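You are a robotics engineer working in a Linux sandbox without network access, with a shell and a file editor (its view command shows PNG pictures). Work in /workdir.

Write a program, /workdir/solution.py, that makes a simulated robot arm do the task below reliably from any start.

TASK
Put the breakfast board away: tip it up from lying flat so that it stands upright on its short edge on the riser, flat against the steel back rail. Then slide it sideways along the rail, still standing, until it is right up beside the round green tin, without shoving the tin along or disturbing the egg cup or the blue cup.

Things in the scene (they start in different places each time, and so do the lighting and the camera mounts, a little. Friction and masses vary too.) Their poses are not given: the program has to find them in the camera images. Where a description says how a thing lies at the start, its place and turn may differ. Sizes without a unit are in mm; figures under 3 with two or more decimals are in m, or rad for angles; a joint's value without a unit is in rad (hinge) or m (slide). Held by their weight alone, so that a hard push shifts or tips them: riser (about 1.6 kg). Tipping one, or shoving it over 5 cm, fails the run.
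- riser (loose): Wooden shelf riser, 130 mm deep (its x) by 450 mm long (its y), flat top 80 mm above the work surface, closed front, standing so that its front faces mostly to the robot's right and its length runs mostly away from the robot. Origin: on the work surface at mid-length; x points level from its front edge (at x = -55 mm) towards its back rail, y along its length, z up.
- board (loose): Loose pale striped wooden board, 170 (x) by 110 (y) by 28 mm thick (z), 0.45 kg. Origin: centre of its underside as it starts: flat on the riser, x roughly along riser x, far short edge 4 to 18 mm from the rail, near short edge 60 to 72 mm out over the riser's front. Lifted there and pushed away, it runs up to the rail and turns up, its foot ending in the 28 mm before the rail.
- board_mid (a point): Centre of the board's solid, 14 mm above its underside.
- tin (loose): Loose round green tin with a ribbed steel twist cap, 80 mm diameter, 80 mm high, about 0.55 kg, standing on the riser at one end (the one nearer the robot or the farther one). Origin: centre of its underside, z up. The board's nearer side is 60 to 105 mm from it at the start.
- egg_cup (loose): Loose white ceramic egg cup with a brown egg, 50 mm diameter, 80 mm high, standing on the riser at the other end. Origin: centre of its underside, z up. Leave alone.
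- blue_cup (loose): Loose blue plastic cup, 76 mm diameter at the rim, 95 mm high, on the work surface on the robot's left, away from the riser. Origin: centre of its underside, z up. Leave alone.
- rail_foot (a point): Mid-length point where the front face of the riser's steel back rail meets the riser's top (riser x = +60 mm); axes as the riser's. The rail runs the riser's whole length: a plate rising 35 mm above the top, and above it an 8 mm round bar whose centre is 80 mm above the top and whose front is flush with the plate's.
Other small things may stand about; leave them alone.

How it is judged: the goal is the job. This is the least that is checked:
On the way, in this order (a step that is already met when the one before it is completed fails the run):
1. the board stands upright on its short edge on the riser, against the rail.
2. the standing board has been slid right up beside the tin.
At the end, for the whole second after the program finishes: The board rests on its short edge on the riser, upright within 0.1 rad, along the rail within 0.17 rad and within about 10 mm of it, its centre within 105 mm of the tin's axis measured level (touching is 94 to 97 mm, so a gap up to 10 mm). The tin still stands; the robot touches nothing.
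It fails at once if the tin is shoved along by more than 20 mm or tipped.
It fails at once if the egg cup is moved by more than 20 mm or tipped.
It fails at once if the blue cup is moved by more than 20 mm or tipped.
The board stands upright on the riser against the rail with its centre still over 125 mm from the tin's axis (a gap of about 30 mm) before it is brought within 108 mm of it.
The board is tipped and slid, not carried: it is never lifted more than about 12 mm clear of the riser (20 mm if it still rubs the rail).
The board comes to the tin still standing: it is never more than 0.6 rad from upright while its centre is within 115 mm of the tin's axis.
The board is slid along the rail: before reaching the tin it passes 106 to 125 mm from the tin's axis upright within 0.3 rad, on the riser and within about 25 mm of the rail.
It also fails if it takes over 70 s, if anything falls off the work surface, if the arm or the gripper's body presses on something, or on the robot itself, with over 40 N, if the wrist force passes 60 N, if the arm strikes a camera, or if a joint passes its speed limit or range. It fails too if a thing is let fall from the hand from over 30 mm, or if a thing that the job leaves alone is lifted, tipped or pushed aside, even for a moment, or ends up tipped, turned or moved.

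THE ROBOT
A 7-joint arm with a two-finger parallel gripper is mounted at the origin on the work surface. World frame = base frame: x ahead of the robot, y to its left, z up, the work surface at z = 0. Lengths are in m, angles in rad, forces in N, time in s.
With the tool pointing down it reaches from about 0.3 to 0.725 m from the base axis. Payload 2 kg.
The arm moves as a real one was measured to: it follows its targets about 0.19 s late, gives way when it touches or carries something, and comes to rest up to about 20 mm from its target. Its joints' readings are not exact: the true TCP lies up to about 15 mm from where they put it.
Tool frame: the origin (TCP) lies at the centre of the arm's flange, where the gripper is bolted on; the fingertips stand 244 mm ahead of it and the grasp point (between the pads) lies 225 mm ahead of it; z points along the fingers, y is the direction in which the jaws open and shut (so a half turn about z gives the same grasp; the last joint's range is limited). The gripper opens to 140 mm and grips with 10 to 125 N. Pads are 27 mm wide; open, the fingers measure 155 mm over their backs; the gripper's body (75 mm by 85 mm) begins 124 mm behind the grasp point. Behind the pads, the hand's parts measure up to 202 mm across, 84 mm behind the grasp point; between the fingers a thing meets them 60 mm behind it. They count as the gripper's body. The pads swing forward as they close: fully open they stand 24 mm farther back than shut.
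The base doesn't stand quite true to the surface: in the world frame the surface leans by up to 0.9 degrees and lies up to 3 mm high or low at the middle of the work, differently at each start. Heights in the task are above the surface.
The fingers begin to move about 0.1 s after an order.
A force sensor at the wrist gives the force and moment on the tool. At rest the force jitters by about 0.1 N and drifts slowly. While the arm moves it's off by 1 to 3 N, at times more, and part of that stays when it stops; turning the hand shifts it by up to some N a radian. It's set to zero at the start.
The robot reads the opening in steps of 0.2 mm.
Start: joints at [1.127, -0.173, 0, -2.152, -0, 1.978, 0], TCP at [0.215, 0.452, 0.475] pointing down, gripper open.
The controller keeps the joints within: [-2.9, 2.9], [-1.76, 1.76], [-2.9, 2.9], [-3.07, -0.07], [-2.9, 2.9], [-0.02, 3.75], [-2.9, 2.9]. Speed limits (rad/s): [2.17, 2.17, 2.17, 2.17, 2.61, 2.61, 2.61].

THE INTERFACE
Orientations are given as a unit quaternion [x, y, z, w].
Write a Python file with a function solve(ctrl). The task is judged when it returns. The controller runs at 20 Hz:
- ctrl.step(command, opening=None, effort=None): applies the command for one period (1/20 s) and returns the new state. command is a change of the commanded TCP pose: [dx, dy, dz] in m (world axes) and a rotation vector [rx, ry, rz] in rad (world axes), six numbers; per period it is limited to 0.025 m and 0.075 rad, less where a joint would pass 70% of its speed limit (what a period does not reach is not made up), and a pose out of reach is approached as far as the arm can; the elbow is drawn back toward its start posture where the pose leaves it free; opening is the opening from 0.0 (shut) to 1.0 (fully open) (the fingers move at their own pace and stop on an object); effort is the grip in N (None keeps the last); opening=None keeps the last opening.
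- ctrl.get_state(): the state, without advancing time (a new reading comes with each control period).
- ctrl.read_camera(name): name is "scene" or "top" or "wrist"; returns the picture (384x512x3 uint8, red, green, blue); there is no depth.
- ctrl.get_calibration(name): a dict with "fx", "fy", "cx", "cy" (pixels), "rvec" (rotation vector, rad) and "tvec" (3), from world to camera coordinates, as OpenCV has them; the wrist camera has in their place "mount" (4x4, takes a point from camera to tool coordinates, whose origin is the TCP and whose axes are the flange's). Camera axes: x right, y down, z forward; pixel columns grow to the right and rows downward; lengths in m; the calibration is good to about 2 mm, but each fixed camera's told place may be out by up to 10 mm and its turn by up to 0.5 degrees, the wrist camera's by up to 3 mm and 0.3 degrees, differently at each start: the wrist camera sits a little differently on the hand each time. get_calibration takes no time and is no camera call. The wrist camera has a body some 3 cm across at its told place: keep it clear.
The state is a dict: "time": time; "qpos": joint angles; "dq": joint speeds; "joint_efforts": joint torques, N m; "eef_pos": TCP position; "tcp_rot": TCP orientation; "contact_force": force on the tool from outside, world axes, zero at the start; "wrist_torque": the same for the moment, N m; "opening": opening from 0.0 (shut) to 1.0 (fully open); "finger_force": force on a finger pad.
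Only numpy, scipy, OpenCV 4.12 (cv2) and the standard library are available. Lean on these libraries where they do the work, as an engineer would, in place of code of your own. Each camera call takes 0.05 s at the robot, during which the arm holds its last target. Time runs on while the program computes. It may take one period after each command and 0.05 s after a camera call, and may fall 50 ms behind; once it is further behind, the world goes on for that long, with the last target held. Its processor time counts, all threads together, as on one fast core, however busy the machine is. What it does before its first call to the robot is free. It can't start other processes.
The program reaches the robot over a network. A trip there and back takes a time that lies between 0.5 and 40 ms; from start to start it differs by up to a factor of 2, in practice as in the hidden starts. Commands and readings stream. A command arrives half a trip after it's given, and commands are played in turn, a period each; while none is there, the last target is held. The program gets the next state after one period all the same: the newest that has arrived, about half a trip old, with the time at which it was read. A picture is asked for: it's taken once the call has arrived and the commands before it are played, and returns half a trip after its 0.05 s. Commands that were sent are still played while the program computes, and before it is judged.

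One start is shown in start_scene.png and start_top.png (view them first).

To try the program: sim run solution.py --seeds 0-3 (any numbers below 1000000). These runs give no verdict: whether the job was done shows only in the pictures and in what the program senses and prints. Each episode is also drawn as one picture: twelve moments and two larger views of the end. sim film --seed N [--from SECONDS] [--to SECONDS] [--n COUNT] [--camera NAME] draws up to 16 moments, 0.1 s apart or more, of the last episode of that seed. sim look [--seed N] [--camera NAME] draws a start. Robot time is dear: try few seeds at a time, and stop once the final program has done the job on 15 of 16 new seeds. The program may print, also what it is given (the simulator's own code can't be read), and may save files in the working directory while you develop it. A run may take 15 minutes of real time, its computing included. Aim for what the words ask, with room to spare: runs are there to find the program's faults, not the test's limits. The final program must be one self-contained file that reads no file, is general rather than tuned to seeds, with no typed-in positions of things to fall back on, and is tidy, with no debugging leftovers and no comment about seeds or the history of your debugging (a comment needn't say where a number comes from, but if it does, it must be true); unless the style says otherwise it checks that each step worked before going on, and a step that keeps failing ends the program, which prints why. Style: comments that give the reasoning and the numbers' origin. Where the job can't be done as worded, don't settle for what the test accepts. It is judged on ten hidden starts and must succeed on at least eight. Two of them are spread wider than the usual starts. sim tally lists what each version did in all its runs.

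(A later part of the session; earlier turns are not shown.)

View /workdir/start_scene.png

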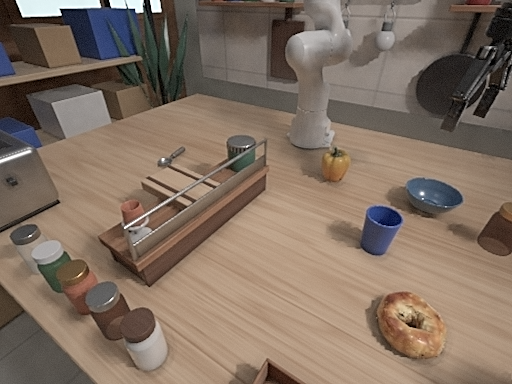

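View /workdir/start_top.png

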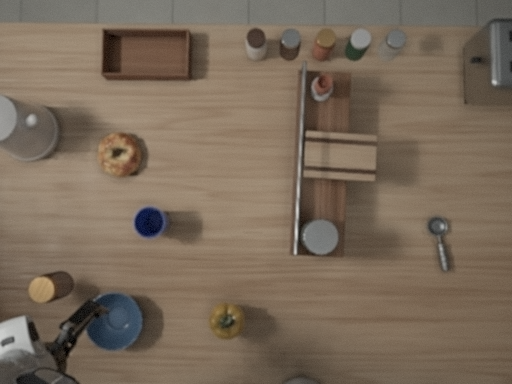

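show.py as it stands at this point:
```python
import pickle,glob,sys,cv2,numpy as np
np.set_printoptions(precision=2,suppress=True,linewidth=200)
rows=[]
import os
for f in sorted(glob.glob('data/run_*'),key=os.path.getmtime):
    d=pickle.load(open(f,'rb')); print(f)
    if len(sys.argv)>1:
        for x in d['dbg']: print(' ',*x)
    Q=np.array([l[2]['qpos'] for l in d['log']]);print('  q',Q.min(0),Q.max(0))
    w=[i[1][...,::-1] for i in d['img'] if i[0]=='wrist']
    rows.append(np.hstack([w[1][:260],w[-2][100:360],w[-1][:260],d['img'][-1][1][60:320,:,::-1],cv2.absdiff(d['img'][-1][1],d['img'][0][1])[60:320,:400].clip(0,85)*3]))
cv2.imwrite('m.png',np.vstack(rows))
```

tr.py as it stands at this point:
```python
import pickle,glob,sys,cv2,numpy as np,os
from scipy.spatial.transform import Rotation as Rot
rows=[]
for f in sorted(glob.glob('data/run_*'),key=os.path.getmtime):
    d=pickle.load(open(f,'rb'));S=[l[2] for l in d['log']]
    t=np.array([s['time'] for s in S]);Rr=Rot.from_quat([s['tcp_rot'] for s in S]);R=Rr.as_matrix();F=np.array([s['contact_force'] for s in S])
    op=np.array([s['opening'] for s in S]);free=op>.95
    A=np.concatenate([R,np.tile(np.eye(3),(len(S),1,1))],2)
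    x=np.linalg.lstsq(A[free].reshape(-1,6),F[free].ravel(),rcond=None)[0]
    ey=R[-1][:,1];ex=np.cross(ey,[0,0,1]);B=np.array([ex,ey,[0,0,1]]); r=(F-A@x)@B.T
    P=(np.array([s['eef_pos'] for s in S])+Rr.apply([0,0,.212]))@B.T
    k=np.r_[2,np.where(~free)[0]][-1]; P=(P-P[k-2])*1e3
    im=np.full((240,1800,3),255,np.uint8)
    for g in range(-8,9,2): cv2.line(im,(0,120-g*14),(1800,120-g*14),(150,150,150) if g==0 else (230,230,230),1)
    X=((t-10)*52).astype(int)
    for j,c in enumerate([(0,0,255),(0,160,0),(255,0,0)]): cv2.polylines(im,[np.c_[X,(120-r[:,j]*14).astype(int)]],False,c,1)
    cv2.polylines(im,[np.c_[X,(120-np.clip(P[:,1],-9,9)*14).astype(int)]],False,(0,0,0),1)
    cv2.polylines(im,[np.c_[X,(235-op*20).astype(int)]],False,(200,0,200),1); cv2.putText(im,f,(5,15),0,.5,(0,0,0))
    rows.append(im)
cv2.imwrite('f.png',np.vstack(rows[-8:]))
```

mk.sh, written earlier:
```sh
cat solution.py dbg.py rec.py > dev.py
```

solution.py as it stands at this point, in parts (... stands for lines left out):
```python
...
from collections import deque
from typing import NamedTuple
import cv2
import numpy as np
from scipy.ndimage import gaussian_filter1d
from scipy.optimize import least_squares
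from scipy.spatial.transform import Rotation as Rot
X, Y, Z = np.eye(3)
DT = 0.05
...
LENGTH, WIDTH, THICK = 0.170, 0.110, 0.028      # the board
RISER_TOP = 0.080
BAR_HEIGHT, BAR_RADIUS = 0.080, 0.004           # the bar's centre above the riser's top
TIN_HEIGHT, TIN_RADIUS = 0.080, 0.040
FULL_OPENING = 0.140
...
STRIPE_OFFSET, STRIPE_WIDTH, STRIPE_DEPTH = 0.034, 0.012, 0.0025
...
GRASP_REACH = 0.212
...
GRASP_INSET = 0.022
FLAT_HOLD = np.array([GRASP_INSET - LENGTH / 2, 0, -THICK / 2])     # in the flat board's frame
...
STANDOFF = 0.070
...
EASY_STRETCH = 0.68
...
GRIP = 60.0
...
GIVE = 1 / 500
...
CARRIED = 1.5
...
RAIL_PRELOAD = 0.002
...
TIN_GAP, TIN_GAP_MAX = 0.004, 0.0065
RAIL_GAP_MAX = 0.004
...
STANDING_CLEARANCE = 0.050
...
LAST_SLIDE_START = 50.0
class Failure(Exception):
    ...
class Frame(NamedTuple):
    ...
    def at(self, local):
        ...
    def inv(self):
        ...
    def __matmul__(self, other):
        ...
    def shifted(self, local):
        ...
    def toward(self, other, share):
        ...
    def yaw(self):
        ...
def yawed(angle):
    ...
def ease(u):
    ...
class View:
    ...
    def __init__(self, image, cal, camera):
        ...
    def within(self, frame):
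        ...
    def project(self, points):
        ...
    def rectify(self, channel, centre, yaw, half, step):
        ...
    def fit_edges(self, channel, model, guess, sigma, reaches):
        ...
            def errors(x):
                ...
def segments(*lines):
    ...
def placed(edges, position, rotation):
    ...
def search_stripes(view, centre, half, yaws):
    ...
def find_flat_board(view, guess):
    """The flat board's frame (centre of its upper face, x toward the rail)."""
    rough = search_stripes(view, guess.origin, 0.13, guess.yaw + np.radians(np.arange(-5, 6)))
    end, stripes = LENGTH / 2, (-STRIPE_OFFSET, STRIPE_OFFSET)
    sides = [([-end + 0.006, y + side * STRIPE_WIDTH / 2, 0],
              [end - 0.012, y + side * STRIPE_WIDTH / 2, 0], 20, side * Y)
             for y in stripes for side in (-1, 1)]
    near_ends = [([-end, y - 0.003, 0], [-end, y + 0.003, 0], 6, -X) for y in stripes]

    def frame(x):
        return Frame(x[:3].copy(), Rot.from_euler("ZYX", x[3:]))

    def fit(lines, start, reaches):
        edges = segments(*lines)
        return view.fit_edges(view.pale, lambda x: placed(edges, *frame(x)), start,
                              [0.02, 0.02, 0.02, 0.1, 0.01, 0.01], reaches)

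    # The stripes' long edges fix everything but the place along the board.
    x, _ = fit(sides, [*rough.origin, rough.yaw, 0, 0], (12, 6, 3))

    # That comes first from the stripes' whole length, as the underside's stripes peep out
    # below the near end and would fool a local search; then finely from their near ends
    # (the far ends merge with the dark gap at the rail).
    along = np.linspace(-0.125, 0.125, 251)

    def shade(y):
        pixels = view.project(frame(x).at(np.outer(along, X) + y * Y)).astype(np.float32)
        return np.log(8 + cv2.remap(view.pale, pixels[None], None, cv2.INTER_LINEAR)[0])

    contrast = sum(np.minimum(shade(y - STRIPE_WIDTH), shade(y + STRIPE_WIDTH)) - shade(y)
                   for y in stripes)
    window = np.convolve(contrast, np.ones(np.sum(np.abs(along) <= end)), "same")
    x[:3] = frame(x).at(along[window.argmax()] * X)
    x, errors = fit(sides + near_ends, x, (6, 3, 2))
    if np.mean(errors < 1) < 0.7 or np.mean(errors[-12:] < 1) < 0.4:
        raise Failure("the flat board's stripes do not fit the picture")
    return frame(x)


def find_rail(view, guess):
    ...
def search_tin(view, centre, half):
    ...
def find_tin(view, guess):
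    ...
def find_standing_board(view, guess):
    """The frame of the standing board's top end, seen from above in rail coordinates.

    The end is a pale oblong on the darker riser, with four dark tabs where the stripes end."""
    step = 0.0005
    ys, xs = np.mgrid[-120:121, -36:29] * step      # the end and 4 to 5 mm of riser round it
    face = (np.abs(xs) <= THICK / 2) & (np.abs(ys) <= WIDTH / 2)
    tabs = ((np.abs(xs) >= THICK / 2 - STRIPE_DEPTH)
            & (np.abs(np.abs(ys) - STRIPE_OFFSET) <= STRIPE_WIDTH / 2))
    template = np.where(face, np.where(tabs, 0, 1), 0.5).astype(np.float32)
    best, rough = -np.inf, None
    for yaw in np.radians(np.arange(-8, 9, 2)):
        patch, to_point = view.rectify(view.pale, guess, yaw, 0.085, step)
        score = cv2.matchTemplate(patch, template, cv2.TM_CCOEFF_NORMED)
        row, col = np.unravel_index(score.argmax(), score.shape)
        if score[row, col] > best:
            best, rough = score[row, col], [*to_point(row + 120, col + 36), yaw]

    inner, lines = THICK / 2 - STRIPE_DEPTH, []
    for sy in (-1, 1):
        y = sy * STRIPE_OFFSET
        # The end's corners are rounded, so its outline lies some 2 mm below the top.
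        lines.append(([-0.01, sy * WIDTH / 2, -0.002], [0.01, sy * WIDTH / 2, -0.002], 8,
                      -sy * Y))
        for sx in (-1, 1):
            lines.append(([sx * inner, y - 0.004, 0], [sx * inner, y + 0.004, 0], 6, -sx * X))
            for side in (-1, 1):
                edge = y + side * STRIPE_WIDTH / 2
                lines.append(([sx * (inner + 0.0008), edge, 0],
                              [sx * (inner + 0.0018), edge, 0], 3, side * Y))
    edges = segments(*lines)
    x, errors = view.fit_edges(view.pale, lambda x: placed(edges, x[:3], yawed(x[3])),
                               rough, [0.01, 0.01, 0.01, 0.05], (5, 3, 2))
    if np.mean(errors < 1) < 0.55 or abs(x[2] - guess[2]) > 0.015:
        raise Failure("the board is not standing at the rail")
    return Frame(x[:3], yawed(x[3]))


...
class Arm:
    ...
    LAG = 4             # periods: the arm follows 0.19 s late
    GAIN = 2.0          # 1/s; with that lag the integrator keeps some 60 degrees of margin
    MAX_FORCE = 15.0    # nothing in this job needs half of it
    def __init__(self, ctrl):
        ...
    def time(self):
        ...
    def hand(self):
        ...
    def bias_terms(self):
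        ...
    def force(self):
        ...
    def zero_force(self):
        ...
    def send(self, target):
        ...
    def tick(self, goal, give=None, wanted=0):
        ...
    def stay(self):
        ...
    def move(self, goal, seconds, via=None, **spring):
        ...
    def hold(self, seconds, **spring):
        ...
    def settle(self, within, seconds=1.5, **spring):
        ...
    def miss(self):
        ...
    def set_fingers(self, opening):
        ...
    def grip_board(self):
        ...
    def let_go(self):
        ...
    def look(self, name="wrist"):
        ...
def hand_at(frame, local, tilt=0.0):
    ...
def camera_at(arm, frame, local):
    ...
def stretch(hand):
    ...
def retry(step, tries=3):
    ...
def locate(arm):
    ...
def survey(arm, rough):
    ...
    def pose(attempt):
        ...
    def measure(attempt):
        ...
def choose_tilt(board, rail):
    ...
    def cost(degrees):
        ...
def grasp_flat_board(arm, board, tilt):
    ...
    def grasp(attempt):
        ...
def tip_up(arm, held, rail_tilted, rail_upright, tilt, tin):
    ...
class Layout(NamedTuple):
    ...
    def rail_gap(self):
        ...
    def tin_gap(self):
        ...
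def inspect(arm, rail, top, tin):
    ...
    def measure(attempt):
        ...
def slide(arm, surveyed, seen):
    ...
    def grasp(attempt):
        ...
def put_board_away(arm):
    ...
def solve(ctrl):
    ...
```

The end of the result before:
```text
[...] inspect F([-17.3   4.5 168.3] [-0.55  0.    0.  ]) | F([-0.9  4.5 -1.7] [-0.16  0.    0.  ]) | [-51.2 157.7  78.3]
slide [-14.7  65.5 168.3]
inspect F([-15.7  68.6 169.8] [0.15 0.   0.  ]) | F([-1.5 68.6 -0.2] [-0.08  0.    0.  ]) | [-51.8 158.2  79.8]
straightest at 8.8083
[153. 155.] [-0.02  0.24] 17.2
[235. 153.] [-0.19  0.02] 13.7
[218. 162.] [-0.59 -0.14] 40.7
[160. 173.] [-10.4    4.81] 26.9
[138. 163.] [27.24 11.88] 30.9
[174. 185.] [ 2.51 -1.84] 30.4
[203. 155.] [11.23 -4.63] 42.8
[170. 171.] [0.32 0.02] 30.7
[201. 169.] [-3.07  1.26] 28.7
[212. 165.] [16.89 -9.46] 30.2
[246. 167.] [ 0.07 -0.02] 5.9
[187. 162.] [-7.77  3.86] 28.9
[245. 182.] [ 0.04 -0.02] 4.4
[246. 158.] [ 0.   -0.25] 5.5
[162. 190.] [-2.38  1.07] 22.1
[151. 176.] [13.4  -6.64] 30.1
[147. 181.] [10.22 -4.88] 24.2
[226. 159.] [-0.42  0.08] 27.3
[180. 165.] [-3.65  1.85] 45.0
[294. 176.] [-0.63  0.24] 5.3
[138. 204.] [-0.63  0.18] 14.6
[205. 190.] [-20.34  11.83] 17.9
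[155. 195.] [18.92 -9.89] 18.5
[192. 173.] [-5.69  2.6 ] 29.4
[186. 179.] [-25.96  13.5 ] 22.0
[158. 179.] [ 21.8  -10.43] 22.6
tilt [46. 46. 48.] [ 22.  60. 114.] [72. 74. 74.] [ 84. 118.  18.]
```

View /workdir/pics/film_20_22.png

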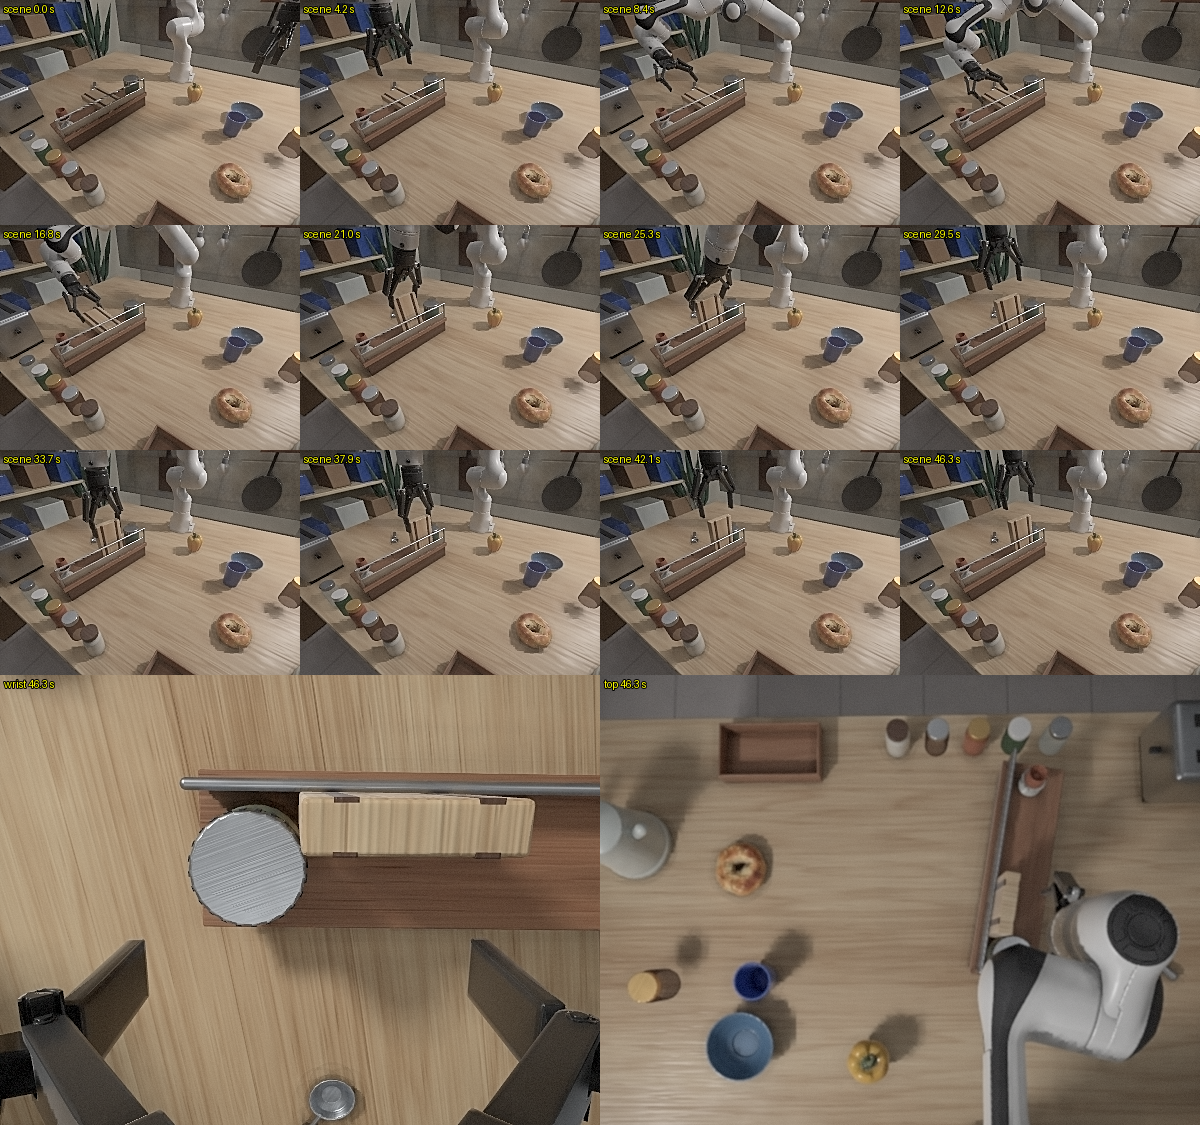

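```bash
cd /workdir; mv data/run_* old/; sh mk.sh; sim run dev.py --seeds 22; python3 show.py v; python3 tr.py; sed -n '1,62p;/^class Arm/,$p' solution.py; awk 'length>100' solution.py
```

View /workdir/f.png

```text
seed 22: ran (46.22 s, 0.34 s of it while the program computed)
  peaks (forces smoothed over 0.04 s; joint_speed as a share of its limit): {'wrist_N': 4.86, 'joint_speed': 0.36}
  printed:
    at 29 s the board stands 4.1 mm from the rail and 61.0 mm from the tin
    at 45 s the board stands -0.0 mm from the rail and 2.2 mm from the tin
    done
    saved 22816
seed 22 drawn, picture: /workdir/pics/film_21_22.png
1 run
data/run_22816.pkl
  search_tin 87.5 | [  79. -162.   52.]
  search_tin 330.1 | [ 53. 162.  52.]
  locate F([ 578.7 -172.6  108. ] [82.  0.  0.]) | [ 53. 162.  52.]
    fit n=80 in1=1.00 in1.5=1.00 in2=1.00 last=-0.0132
    fit n=92 in1=1.00 in1.5=1.00 in2=1.00 last=-0.0192
    fit n=80 in1=1.00 in1.5=1.00 in2=1.00 last=-0.0458
  survey F([ 585.7 -180.9  115.3] [81.51  1.15 -1.1 ]) | F([ 96.1  -0.2 -28. ] [-2.63  0.    0.  ])
  choose_tilt 907.6
    fit n=80 in1=0.82 in1.5=0.91 in2=0.94 last=-0.0032
    fit n=92 in1=0.90 in1.5=1.00 in2=1.00 last=0.0212
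    fit n=80 in1=0.75 in1.5=0.85 in2=0.95 last=-0.0052
    fit n=92 in1=0.82 in1.5=0.85 in2=1.00 last=0.0217
  grasp_flat_board F([ 580.8 -178.8  105.9] [81.78  2.25  1.21]) | F([ 580.9 -176.7  107.7] [81.24  1.69  1.24])
    fit n=64 in1=0.81 in1.5=0.88 in2=0.95 last=-0.0310
  find_standing_board F([-17.5   3.1 168.7] [-1.78  0.    0.  ])
    fit n=80 in1=0.90 in1.5=0.93 in2=0.94 last=-0.0029
  search_tin 426.8 | [-50.5 158.1  78.7]
    fit n=90 in1=0.79 in1.5=0.87 in2=0.90 last=0.0390
  inspect F([-17.5   3.1 168.7] [-1.78  0.    0.  ]) | F([-0.9  3.1 -1.3] [-0.17  0.    0.  ]) | [-51.1 157.2  78.7]
    fit n=64 in1=0.88 in1.5=0.91 in2=1.00 last=-0.0246
  find_standing_board F([-14.1   2.  171.3] [-1.41  0.    0.  ])
    fit n=64 in1=0.88 in1.5=0.91 in2=1.00 last=-0.0235
  find_standing_board F([-14.2   1.8 171.2] [-1.34  0.    0.  ])
  slide [-14.7  64.4 168.7]
    fit n=64 in1=0.78 in1.5=0.86 in2=0.92 last=-0.0015
  find_standing_board F([-15.3  67.7 169.5] [-0.09  0.    0.  ])
    fit n=80 in1=0.65 in1.5=0.71 in2=0.71 last=-0.0002
  search_tin 458.8 | [-51.1 157.2  79.5]
    fit n=90 in1=0.92 in1.5=0.96 in2=0.96 last=0.0388
  inspect F([-15.3  67.7 169.5] [-0.09  0.    0.  ]) | F([-1.4 67.7 -0.5] [-0.01  0.    0.  ]) | [-51.7 158.4  79.5]
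  q [-0.94 -0.44 -0.32 -2.4  -0.66  1.36 -0.  ] [ 1.13  0.97  0.27 -0.99  0.63  2.07  2.14]
"""Stand the breakfast board up against the riser's rail and slide it up to the tin.

1. The top camera finds the board roughly, and the end at which the tin stands.
2. The wrist camera measures the board and the rail.
3. The tilted hand takes the overhanging end by its two sides and swings it up. The hand
   acts as a soft spring, so the board's foot stays on the riser and runs up to the rail.
4. The hand lets go, and the wrist camera measures board, rail and tin in one picture.
5. The hand takes the board from above and slides it by the measured distance.
   4 and 5 repeat until the picture shows the job done.

Only relative measurements are trusted: the joint readings misplace the hand by up to 15 mm,
and by different amounts in different postures.

A "rail" frame has its origin where the rail's face meets the riser's top, x pointing into
the rail, y along it and z up. Units are m, rad, N and s.
"""
from collections import deque
from typing import NamedTuple

import cv2
import numpy as np
from scipy.ndimage import gaussian_filter1d
from scipy.optimize import least_squares
from scipy.spatial.transform import Rotation as Rot

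X, Y, Z = np.eye(3)
DT = 0.05

# Sizes given in the task.
LENGTH, WIDTH, THICK = 0.170, 0.110, 0.028      # the board
RISER_TOP = 0.080
BAR_HEIGHT, BAR_RADIUS = 0.080, 0.004           # the bar's centre above the riser's top
TIN_HEIGHT, TIN_RADIUS = 0.080, 0.040
FULL_OPENING = 0.140
# The two dark stripes inlaid in each face of the board, measured in wrist pictures.
STRIPE_OFFSET, STRIPE_WIDTH, STRIPE_DEPTH = 0.034, 0.012, 0.0025

# Flange to grasp point: 225 mm shut, 201 mm open, and on the fingers' arc about 212 mm
# when they hold the board's width.
GRASP_REACH = 0.212
# The pads hold this far from the board's end. Their tips then stop 15 mm short of the
# riser's front at the least overhang (60 mm), and the end stays 20 mm clear of the palm.
GRASP_INSET = 0.022
FLAT_HOLD = np.array([GRASP_INSET - LENGTH / 2, 0, -THICK / 2])     # in the flat board's frame
# This far back from the grasp, the open fingertips are some 35 mm short of the board.
STANDOFF = 0.070
# Shoulder to wrist is 720 mm with the elbow straight; up to this the elbow is well bent.
EASY_STRETCH = 0.68
# A few N at the foot, 150 mm from the pads, must not twist the board in them.
GRIP = 60.0
# The hand as a spring, m/N. A 5 mm error in the geometry then makes 2.5 N, well under the
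# 7 N or so at the bar that would begin to tip the riser.
GIVE = 1 / 500
# Of the board's 4.4 N the hand carries this much; the rest keeps the foot on the riser.
CARRIED = 1.5
# Aiming this far into the rail makes the spring press on it with about 1 N.
RAIL_PRELOAD = 0.002
# The gap to the tin may be 0 to 10 mm. Aim close, but a measuring error short of touching.
TIN_GAP, TIN_GAP_MAX = 0.004, 0.0065
RAIL_GAP_MAX = 0.004
# The board is to stand up well clear of the tin (30 mm at the least) and only then slide.
STANDING_CLEARANCE = 0.050
class Arm:
    """Moves the hand's frame (origin at the grasp point) and reads the contact force."""

    LAG = 4             # periods: the arm follows 0.19 s late
    GAIN = 2.0          # 1/s; with that lag the integrator keeps some 60 degrees of margin
    MAX_FORCE = 15.0    # nothing in this job needs half of it

    def __init__(self, ctrl):
        self.ctrl = ctrl
        self.state = ctrl.get_state()
        self.goal = self.hand
        self.past = deque([self.goal] * self.LAG, maxlen=self.LAG)
        self.sent = self.hand
        self.trim = np.zeros(6)
        self.error = np.zeros(6)
        self.opening = 1.0
        mount = np.asarray(ctrl.get_calibration("wrist")["mount"])
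        self.mount = Frame(mount[:3, 3] - GRASP_REACH * Z, Rot.from_matrix(mount[:3, :3]))
        self.loads = deque([0.0], maxlen=2)     # one high reading alone is not a collision
        self.free_readings = []
        self.bias = None

    @property
    def time(self):
        return self.state["time"]

    @property
    def hand(self):
        flange = Frame(np.asarray(self.state["eef_pos"]), Rot.from_quat(self.state["tcp_rot"]))
        return flange.shifted(GRASP_REACH * Z)

    def bias_terms(self):
        return np.c_[self.hand.rot.as_matrix(), np.eye(3)]

    def force(self):
        offset = 0 if self.bias is None else self.bias_terms() @ self.bias
        return self.state["contact_force"] - offset

    def zero_force(self):
        """Call at rest, touching nothing. The sensor's offset is a part that turns with the
        hand plus a constant: fit both to the first free motion, then renew the constant."""
        if self.bias is None:
            terms, readings = zip(*self.free_readings)
            self.bias = np.linalg.lstsq(np.vstack(terms), np.hstack(readings), rcond=1e-3)[0]
        rest = []
        for _ in range(6):
            self.tick(self.goal)
            rest.append(self.force())
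        self.bias[3:] += np.mean(rest, 0)

    def send(self, target):
        """Command the hand's frame; the controller takes changes of the flange's pose."""
        shift = target.at(-GRASP_REACH * Z) - self.sent.at(-GRASP_REACH * Z)
        turn = (target.rot * self.sent.rot.inv()).as_rotvec()
        # What is beyond one period's limits (25 mm, 0.075 rad) is left for the next.
        share = 1 / max(1, np.linalg.norm(shift) / 0.024, np.linalg.norm(turn) / 0.072)
        flange = Frame(self.sent.at(-GRASP_REACH * Z) + share * shift,
                       Rot.from_rotvec(share * turn) * self.sent.rot)
        self.sent = flange.shifted(GRASP_REACH * Z)
        self.state = self.ctrl.step(share * np.r_[shift, turn], self.opening, GRIP)

    def tick(self, goal, give=None, wanted=0):
        """One period toward `goal`.

        Joint friction leaves the arm up to 20 mm off its target, so the error against the
        goal of LAG periods ago is integrated into a trim. `give` (3x3, m/N) adds the force's
        departure from `wanted` to that error, which makes the hand a spring."""
        hand, due = self.hand, self.past[0]
        self.error = np.r_[due.origin - hand.origin, (due.rot * hand.rot.inv()).as_rotvec()]
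        if give is not None:
            self.error[:3] += give @ (self.force() - wanted)
        limit = np.repeat([0.04, 0.12], 3)      # about twice the worst error to be made up
        self.trim = np.clip(self.trim + self.GAIN * DT * self.error, -limit, limit)
        self.goal = goal
        self.past.append(goal)
        self.send(Frame(goal.origin + self.trim[:3], Rot.from_rotvec(self.trim[3:]) * goal.rot))
        if self.bias is None:
            self.free_readings.append((self.bias_terms(), self.state["contact_force"]))
        self.loads.append(np.linalg.norm(self.force()))
        if min(self.loads) > self.MAX_FORCE:
            self.stay()
            self.trim[:] = 0
            self.send(self.hand)
            raise Failure("the hand ran into something (%.0f N)" % self.loads[-1])

    def stay(self):
        """Make the hand's present pose the goal, without a jump in the command."""
        self.trim += np.r_[self.goal.origin - self.hand.origin,
                           (self.goal.rot * self.hand.rot.inv()).as_rotvec()]
        self.goal = self.hand
        self.past.extend([self.goal] * self.LAG)

    def move(self, goal, seconds, via=None, **spring):
        """A straight line; `via`, the halfway pose, picks the way round for a big turn."""
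        start = self.goal
        via = via or start.toward(goal, 0.5)
        steps = round(seconds / DT)
        for k in range(1, steps + 1):
            u = 2 * ease(k / steps)
            self.tick(start.toward(via, u) if u < 1 else via.toward(goal, u - 1), **spring)

    def hold(self, seconds, **spring):
        for _ in range(round(seconds / DT)):
            self.tick(self.goal, **spring)

    def settle(self, within, seconds=1.5, **spring):
        """Wait until the hand is nearly still and `within` of its goal, or time is up."""
        self.hold(self.LAG * DT, **spring)
        for _ in range(round(seconds / DT)):
            before = self.hand.origin
            self.tick(self.goal, **spring)
            if np.linalg.norm(self.hand.origin - before) < 0.003 * DT and self.miss() < within:
                return

    def miss(self):
        """The pose error as a length; an angle counts by what it does at the board's foot."""
        return max(np.linalg.norm(self.error[:3]),
                   (LENGTH - GRASP_INSET) * np.linalg.norm(self.error[3:]))

    def set_fingers(self, opening):
        """Open or shut, wait until the fingers stop, and return their gap.

        At their own pace they would knock the board, so the order is eased across the
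        opening at which they meet or leave it."""
        inside = (WIDTH - 0.01) / FULL_OPENING
        for self.opening in np.linspace(max(self.opening, inside), max(opening, inside), 16):
            self.hold(DT)
        self.opening = opening
        self.hold(0.2)
        recent = deque(maxlen=4)
        for _ in range(round(2 / DT)):
            self.hold(DT)
            recent.append(self.state["opening"] * FULL_OPENING)
            if len(recent) == 4 and np.ptp(recent) < 0.0005:
                break
        return recent[-1]

    def grip_board(self):
        gap = self.set_fingers(0.0)
        if abs(gap - WIDTH) > 0.008:
            raise Failure("the fingers shut to %.0f mm, not to the board's width" % (gap * 1e3))

    def let_go(self):
        """Shed the load first, or the arm would spring and take the board along."""
        self.stay()
        if self.opening < 1:
            self.hold(0.8, give=GIVE * np.eye(3))
            self.stay()
        if self.set_fingers(1.0) < FULL_OPENING - 0.01:
            raise Failure("the fingers did not open")

    def look(self, name="wrist"):
        image = self.ctrl.read_camera(name)
        cal = self.ctrl.get_calibration(name)
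        self.state = self.ctrl.get_state()
        if name == "wrist":
            return View(image, cal, (self.hand @ self.mount).inv())
        return View(image, cal, Frame(np.ravel(cal["tvec"]),
                                      Rot.from_rotvec(np.ravel(cal["rvec"]))))


def hand_at(frame, local, tilt=0.0):
    """Jaws along the frame's y, the fingers tilted from straight down toward its x.

    Of the two such grasps this one has the camera on the rail's side, above a tilted hand."""
    return Frame(frame.at(local), frame.rot * Rot.from_rotvec((np.pi - tilt) * Y))


def camera_at(arm, frame, local):
    """The upright hand pose that brings the wrist camera to a point of `frame`."""
    return hand_at(frame, local).shifted(-arm.mount.origin)


def stretch(hand):
    """Roughly how far the wrist is from the shoulder with the hand at this pose.

    The arm has a Franka's build: shoulder 333 mm up, wrist 107 mm behind and 88 mm beside the
    flange."""
    reach = hand.at(-(GRASP_REACH + 0.107) * Z) - 0.333 * Z
    axis = hand.rot.apply(Z)
    along = reach @ axis
    return np.hypot(along, np.linalg.norm(reach - along * axis) - 0.088)


# ----------------------------------------------------------------------------- steps

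def retry(step, tries=3):
    """Call step(0), step(1), ... until one works."""
    for attempt in range(tries):
        try:
            return step(attempt)
        except Failure as why:
            if attempt == tries - 1:
                raise
            print("trying again:", why)


def locate(arm):
    """From the top camera: the board's rough frame and the tin's cap in that frame."""
    view = arm.look("top")
    # Search all the arm reaches, and every yaw at which the riser's front faces right.
    board = search_stripes(view, np.array([0.5, 0, RISER_TOP + THICK]), 0.45,
                           np.radians(np.arange(30, 151, 2)))
    # The tin's axis is sought 100 to 240 mm to either side of the board's centre (a gap of
    # 5 to 145 mm), round a line 45 mm nearer the rail.
    view = view.within(board)
    score, tin = max((search_tin(view, np.array([0.045, side * 0.17, TIN_HEIGHT - THICK]), 0.07)
                      for side in (-1, 1)), key=lambda found: found[0])
    if score < 0.12:
        raise Failure("there is no tin beside the board")
    return board, tin


def survey(arm, rough):
    """With the hand upright over the rail: the board's frame, and the rail's in it."""
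    def pose(attempt):
        # From 350 mm straight above the bar, the bar hides neither plate nor board.
        return camera_at(arm, rough, [LENGTH / 2 + 0.01 - 0.015 * attempt, 0, 0.35])

    # The half turn that brings the camera to the rail's side has to go clockwise: the other
    # way round is beyond the last joint's range.
    turn = -((arm.goal.yaw - pose(0).yaw) % (2 * np.pi))
    via = Frame((arm.goal.origin + pose(0).origin) / 2, yawed(turn / 2) * arm.goal.rot)
    arm.move(pose(0), 4.0, via)

    def measure(attempt):
        if attempt:
            arm.move(pose(attempt), 0.6)
        arm.settle(0.004)
        view = arm.look()
        board = find_flat_board(view, rough)
        # The board's far end is 4 to 18 mm from the rail.
        return board, find_rail(view.within(board), np.array([LENGTH / 2 + 0.011, 0, -THICK]))

    return retry(measure)


def choose_tilt(board, rail):
    """The hand's tilt at the grasp; at the end it leans back by what is left of 90 degrees.

    60 degrees keeps the wrist 250 mm above the clutter and the lean small. Another tilt is
    taken only if the approach or the end of the swing would overstretch the arm."""
    def cost(degrees):
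        tilt = np.radians(degrees)
        first = hand_at(board, FLAT_HOLD, tilt).shifted(-STANDOFF * Z)
        last = hand_at(rail, [-THICK / 2, 0, LENGTH - GRASP_INSET], tilt - np.pi / 2)
        return max(stretch(first), stretch(last), EASY_STRETCH), abs(degrees - 60)

    return np.radians(min(range(46, 75, 2), key=cost))


def grasp_flat_board(arm, board, tilt):
    """Take the overhanging end. Returns the board's frame as it lay and as it is held, both
    as seen from the tilted hand."""
    def grasp(attempt):
        if attempt:
            arm.let_go()
        arm.move(hand_at(board, FLAT_HOLD, tilt).shifted(-(STANDOFF + 0.01 * attempt) * Z),
                 1.2 if attempt else 2.5)
        arm.settle(0.003)
        lying = find_flat_board(arm.look(), board)
        arm.zero_force()
        arm.move(hand_at(lying, FLAT_HOLD, tilt), 1.5)
        arm.settle(0.002, 1.0)
        arm.grip_board()
        held = find_flat_board(arm.look(), lying)
        off = np.linalg.norm(held.at(FLAT_HOLD) - arm.hand.origin)
        if off > 0.015:
            raise Failure("the board sits %.0f mm off in the hand" % (off * 1e3))
        return lying, held

    return retry(grasp)


def tip_up(arm, held, rail_tilted, rail_upright, tilt, tin):
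    """Swing the held board up about its far lower edge and let go of it.

    Its far upper edge leads by THICK * sin(angle) and is to slide down the rail's plate, so
    the lower edge backs away by that much. The rail's frame is blended from where the tilted
    hand saw it to where the upright hand did, which takes out most of the joints' errors."""
    pivot = held.shifted([LENGTH / 2, 0, -THICK])
    grasp = pivot.inv() @ arm.hand
    start = rail_tilted.inv() @ pivot
    # If the tin is close, the foot also edges away from it at the beginning of the swing.
    y = start.origin[1]
    y -= np.sign(tin[1]) * max(0, WIDTH / 2 + STANDING_CLEARANCE + TIN_RADIUS - abs(tin[1] - y))
    seated = Frame(np.array([RAIL_PRELOAD, y, 0]), Rot.identity())
    give = GIVE * np.eye(3)
    steps = round(8.0 / DT)
    for k in range(1, steps + 1):
        angle = np.pi / 2 * ease(k / steps)
        rail = rail_tilted.toward(rail_upright, min(angle / tilt, 1))
        closing = ease(angle / 0.6)     # the gap and the skew go in the first 35 degrees
        swing = Frame(-THICK * np.sin(angle) * X, Rot.from_rotvec(angle * Y))
        wanted = rail.rot.apply([-0.5 * closing, 0, -CARRIED * ease(angle / 0.1)])
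        arm.tick(rail @ start.toward(seated, closing) @ swing @ grasp, give, wanted)
    arm.settle(0.002, 0.4, give=give, wanted=wanted)
    # Let go more than atan(THICK / LENGTH) = 0.16 rad from upright, the board would fall.
    if np.linalg.norm(arm.error[3:]) > 0.1:
        raise Failure("the arm cannot bring the board upright")
    if abs(arm.state["opening"] * FULL_OPENING - WIDTH) > 0.008:
        raise Failure("the board slipped out of the hand")
    arm.let_go()


class Layout(NamedTuple):
    """What a look from above shows, in coordinates of the surveyed rail frame."""
    top: Frame          # the standing board's top end
    rail: Frame
    tin: np.ndarray     # the centre of its cap

    @property
    def rail_gap(self):
        corners = self.top.at([[THICK / 2, WIDTH / 2, 0], [THICK / 2, -WIDTH / 2, 0]])
        return -self.rail.inv().at(corners)[:, 0].min()

    @property
    def tin_gap(self):
        outside = np.abs(self.top.inv().at(self.tin)[:2]) - [THICK / 2, WIDTH / 2]
        return np.linalg.norm(np.maximum(outside, 0)) - TIN_RADIUS


def inspect(arm, rail, top, tin):
    """Lift the open hand off the board and measure it, the rail and the tin from above.
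    `top` and `tin` are where the board's top end and the tin's cap should be."""
    # 60 mm up, the open fingertips clear the board's top by 30 mm.
    arm.move(hand_at(rail, rail.inv().at(arm.goal.origin) + 0.06 * Z), 1.3)

    def measure(attempt):
        # Straight above the board's corner at the rail, on the tin's side, no face of the
        # board hides anything. If that is too far out, stay nearer the board's middle.
        side = np.sign(tin[1] - top[1])
        outward = side * rail.rot.apply(Y) @ rail.origin > 0
        for offset in np.linspace(WIDTH / 2 - 0.02 * attempt, -0.01, 8):
            pose = camera_at(arm, rail, [0.004, top[1] + side * offset,
                                         LENGTH + 0.235 + 0.01 * attempt])
            if stretch(pose) < EASY_STRETCH or not outward:
                break
        arm.move(pose, 1.2)
        arm.settle(0.003, 1.0)
        view = arm.look().within(rail)
        board = find_standing_board(view, top)
        floor = board.origin[2] - LENGTH
        return Layout(board, find_rail(view, np.array([0, board.origin[1], floor])),
                      find_tin(view, np.array([tin[0], tin[1], floor + TIN_HEIGHT])))

    return retry(measure)


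def slide(arm, surveyed, seen):
    """Take the standing board from above, seat it on the rail, slide it up to the tin and
    let go. Returns where its top end should now be, in the surveyed frame."""
    rail, top = surveyed @ seen.rail, surveyed @ seen.top
    start, tin = rail.inv().at(top.origin), seen.rail.inv().at(seen.tin)
    # The tin's axis lies a little in front of the board, so a front corner is nearest to it.
    ahead = np.clip(-THICK - tin[0], 0, 0.9 * TIN_RADIUS)
    stop = tin[1] - np.sign(tin[1] - start[1]) * (
        WIDTH / 2 + np.sqrt((TIN_RADIUS + TIN_GAP) ** 2 - ahead ** 2))

    def grasp(attempt):
        if attempt:
            arm.let_go()
        arm.move(hand_at(top, 0.04 * Z), 1.3)
        arm.move(hand_at(top, -GRASP_INSET * Z), 1.2)
        arm.settle(0.0015, 1.0)
        arm.zero_force()
        # Shutting the jaws centres the board. Two pictures from the same posture tell by how
        # much, free of the errors in the joints and in the camera's mount.
        before = find_standing_board(arm.look().within(rail), start).origin
        arm.grip_board()
        after = find_standing_board(arm.look().within(rail), before).origin
        return after - before

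    nudged = retry(grasp, 2)
    here = rail.inv().at(arm.hand.origin)
    x, y, _ = here + [RAIL_PRELOAD - THICK / 2, stop, 0] - (start + nudged)

    # Soft toward the rail and the riser, but stiff along the rail, where friction would
    # otherwise hold the board back from its stop.
    ey = rail.rot.apply(Y)
    spring = dict(give=GIVE * (np.eye(3) - np.outer(ey, ey)),
                  wanted=rail.rot.apply([-0.5, 0, -CARRIED]))
    arm.move(hand_at(rail, [x, here[1], here[2]]), 0.8, **spring)
    arm.move(hand_at(rail, [x, y, here[2]]), 1.0 + abs(y - here[1]) / 0.03, **spring)
    arm.settle(0.001, 0.6, **spring)
    arm.let_go()
    return seen.rail.at([-THICK / 2, stop, LENGTH])


def put_board_away(arm):
    rough, tin = retry(lambda _: locate(arm))
    board, rail_in_board = survey(arm, rough)
    tilt = choose_tilt(board, board @ rail_in_board)
    lying, held = grasp_flat_board(arm, board, tilt)
    rail, tin = board @ rail_in_board, rail_in_board.inv().at(tin)
    tip_up(arm, held, lying @ rail_in_board, rail, tilt, tin)
    top = np.array([-THICK / 2, rail.inv().at(arm.hand.origin)[1], LENGTH])
    seen = inspect(arm, rail, top, tin)
    while True:
        print("at %.0f s the board stands %.1f mm from the rail and %.1f mm from the tin"
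              % (arm.time, seen.rail_gap * 1e3, seen.tin_gap * 1e3))
        if seen.rail_gap < RAIL_GAP_MAX and seen.tin_gap < TIN_GAP_MAX:
            return
        if arm.time > LAST_SLIDE_START:
            raise Failure("there is no time left to slide the board closer")
        seen = inspect(arm, rail, slide(arm, rail, seen), seen.tin)


def solve(ctrl):
    try:
        put_board_away(Arm(ctrl))
        print("done")
    except Failure as why:
        print("stopped:", why)
```

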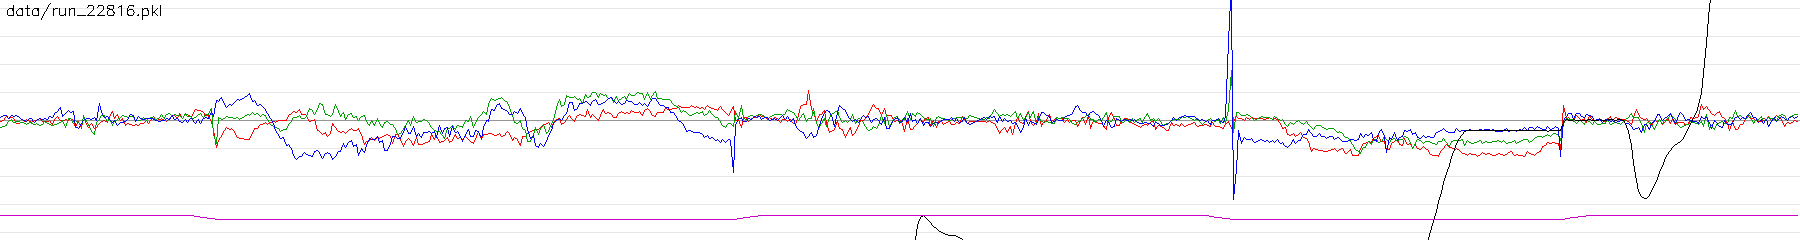

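```bash
cd /workdir; python3 - <<'E'
s=open('solution.py').read()
def rep(a,b,n=1):
    global s
    assert s.count(a)==n,(a,s.count(a))
    s=s.replace(a,b)
rep("np.mean(errors < 1) < 0.7 or np.mean(errors[-12:] < 1) < 0.4","np.mean(errors < 1.5) < 0.65 or np.mean(errors[-12:] < 1.5) < 0.4")
rep("np.mean(errors < 1) < 0.55","np.mean(errors < 1.5) < 0.6")
rep("60 degrees keeps the wrist 250 mm above the clutter and the lean small. Another tilt is\n    taken only","60 degrees keeps the wrist 250 mm up, above the clutter, and the lean small. Another tilt\n    is taken only")
rep("# 7 N or so at the bar that would begin to tip the riser.","# push at the bar that would begin to tip the riser (about 7 N, estimated from its weight).")
rep("# Search all the arm reaches, and every yaw at which the riser's front faces right.","# Search the whole area in front of the arm, at any yaw that has the riser facing right.")
rep("""        for self.opening in np.linspace(max(self.opening, inside), max(opening, inside), 16):
""","""        for order in np.linspace(max(self.opening, inside), max(opening, inside), 16):
            self.opening = order
""")
open('solution.py','w').write(s)
E
cat > ends.py <<'E'
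import sys,glob,cv2,numpy as np,os
im=[cv2.imread(max(glob.glob(f'pics/film_*_{s}.png'),key=os.path.getmtime)) for s in sys.argv[1:]]
im=[cv2.resize(i,None,fx=.85,fy=.85,interpolation=cv2.INTER_AREA) for i in im]
cv2.imwrite('m.png',np.vstack([np.hstack(im[:2]),np.hstack(im[2:])]))
E
sim run solution.py --seeds 1000-1003; python3 ends.py 1000 1001 1002 1003
```

View /workdir/m.png

```text
seed 1000: ran (46.49 s, 0.34 s of it while the program computed)
  peaks (forces smoothed over 0.04 s; joint_speed as a share of its limit): {'wrist_N': 4.61, 'joint_speed': 0.49}
  printed:
    at 29 s the board stands 4.0 mm from the rail and 61.2 mm from the tin
    at 45 s the board stands 1.4 mm from the rail and 1.5 mm from the tin
    done
seed 1001: ran (46.33 s, 0.32 s of it while the program computed)
  peaks (forces smoothed over 0.04 s; joint_speed as a share of its limit): {'wrist_N': 4.28, 'joint_speed': 0.32}
  printed:
    at 29 s the board stands 4.3 mm from the rail and 73.5 mm from the tin
    at 45 s the board stands -0.8 mm from the rail and 2.4 mm from the tin
    done
seed 1002: ran (46.76 s, 0.25 s of it while the program computed)
  peaks (forces smoothed over 0.04 s; joint_speed as a share of its limit): {'wrist_N': 4.2, 'joint_speed': 0.36}
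  printed:
    at 29 s the board stands 5.5 mm from the rail and 76.3 mm from the tin
    at 45 s the board stands -2.2 mm from the rail and 3.1 mm from the tin
    done
seed 1003: ran (46.73 s, 0.33 s of it while the program computed)
  peaks (forces smoothed over 0.04 s; joint_speed as a share of its limit): {'wrist_N': 3.61, 'joint_speed': 0.34}
  printed:
    at 29 s the board stands 1.5 mm from the rail and 90.1 mm from the tin
    at 45 s the board stands -0.1 mm from the rail and 3.3 mm from the tin
    done
seed 1000 drawn, picture: /workdir/pics/film_25_1000.png
seed 1001 drawn, picture: /workdir/pics/film_25_1001.png
seed 1002 drawn, picture: /workdir/pics/film_25_1002.png
seed 1003 drawn, picture: /workdir/pics/film_25_1003.png
4 run
```

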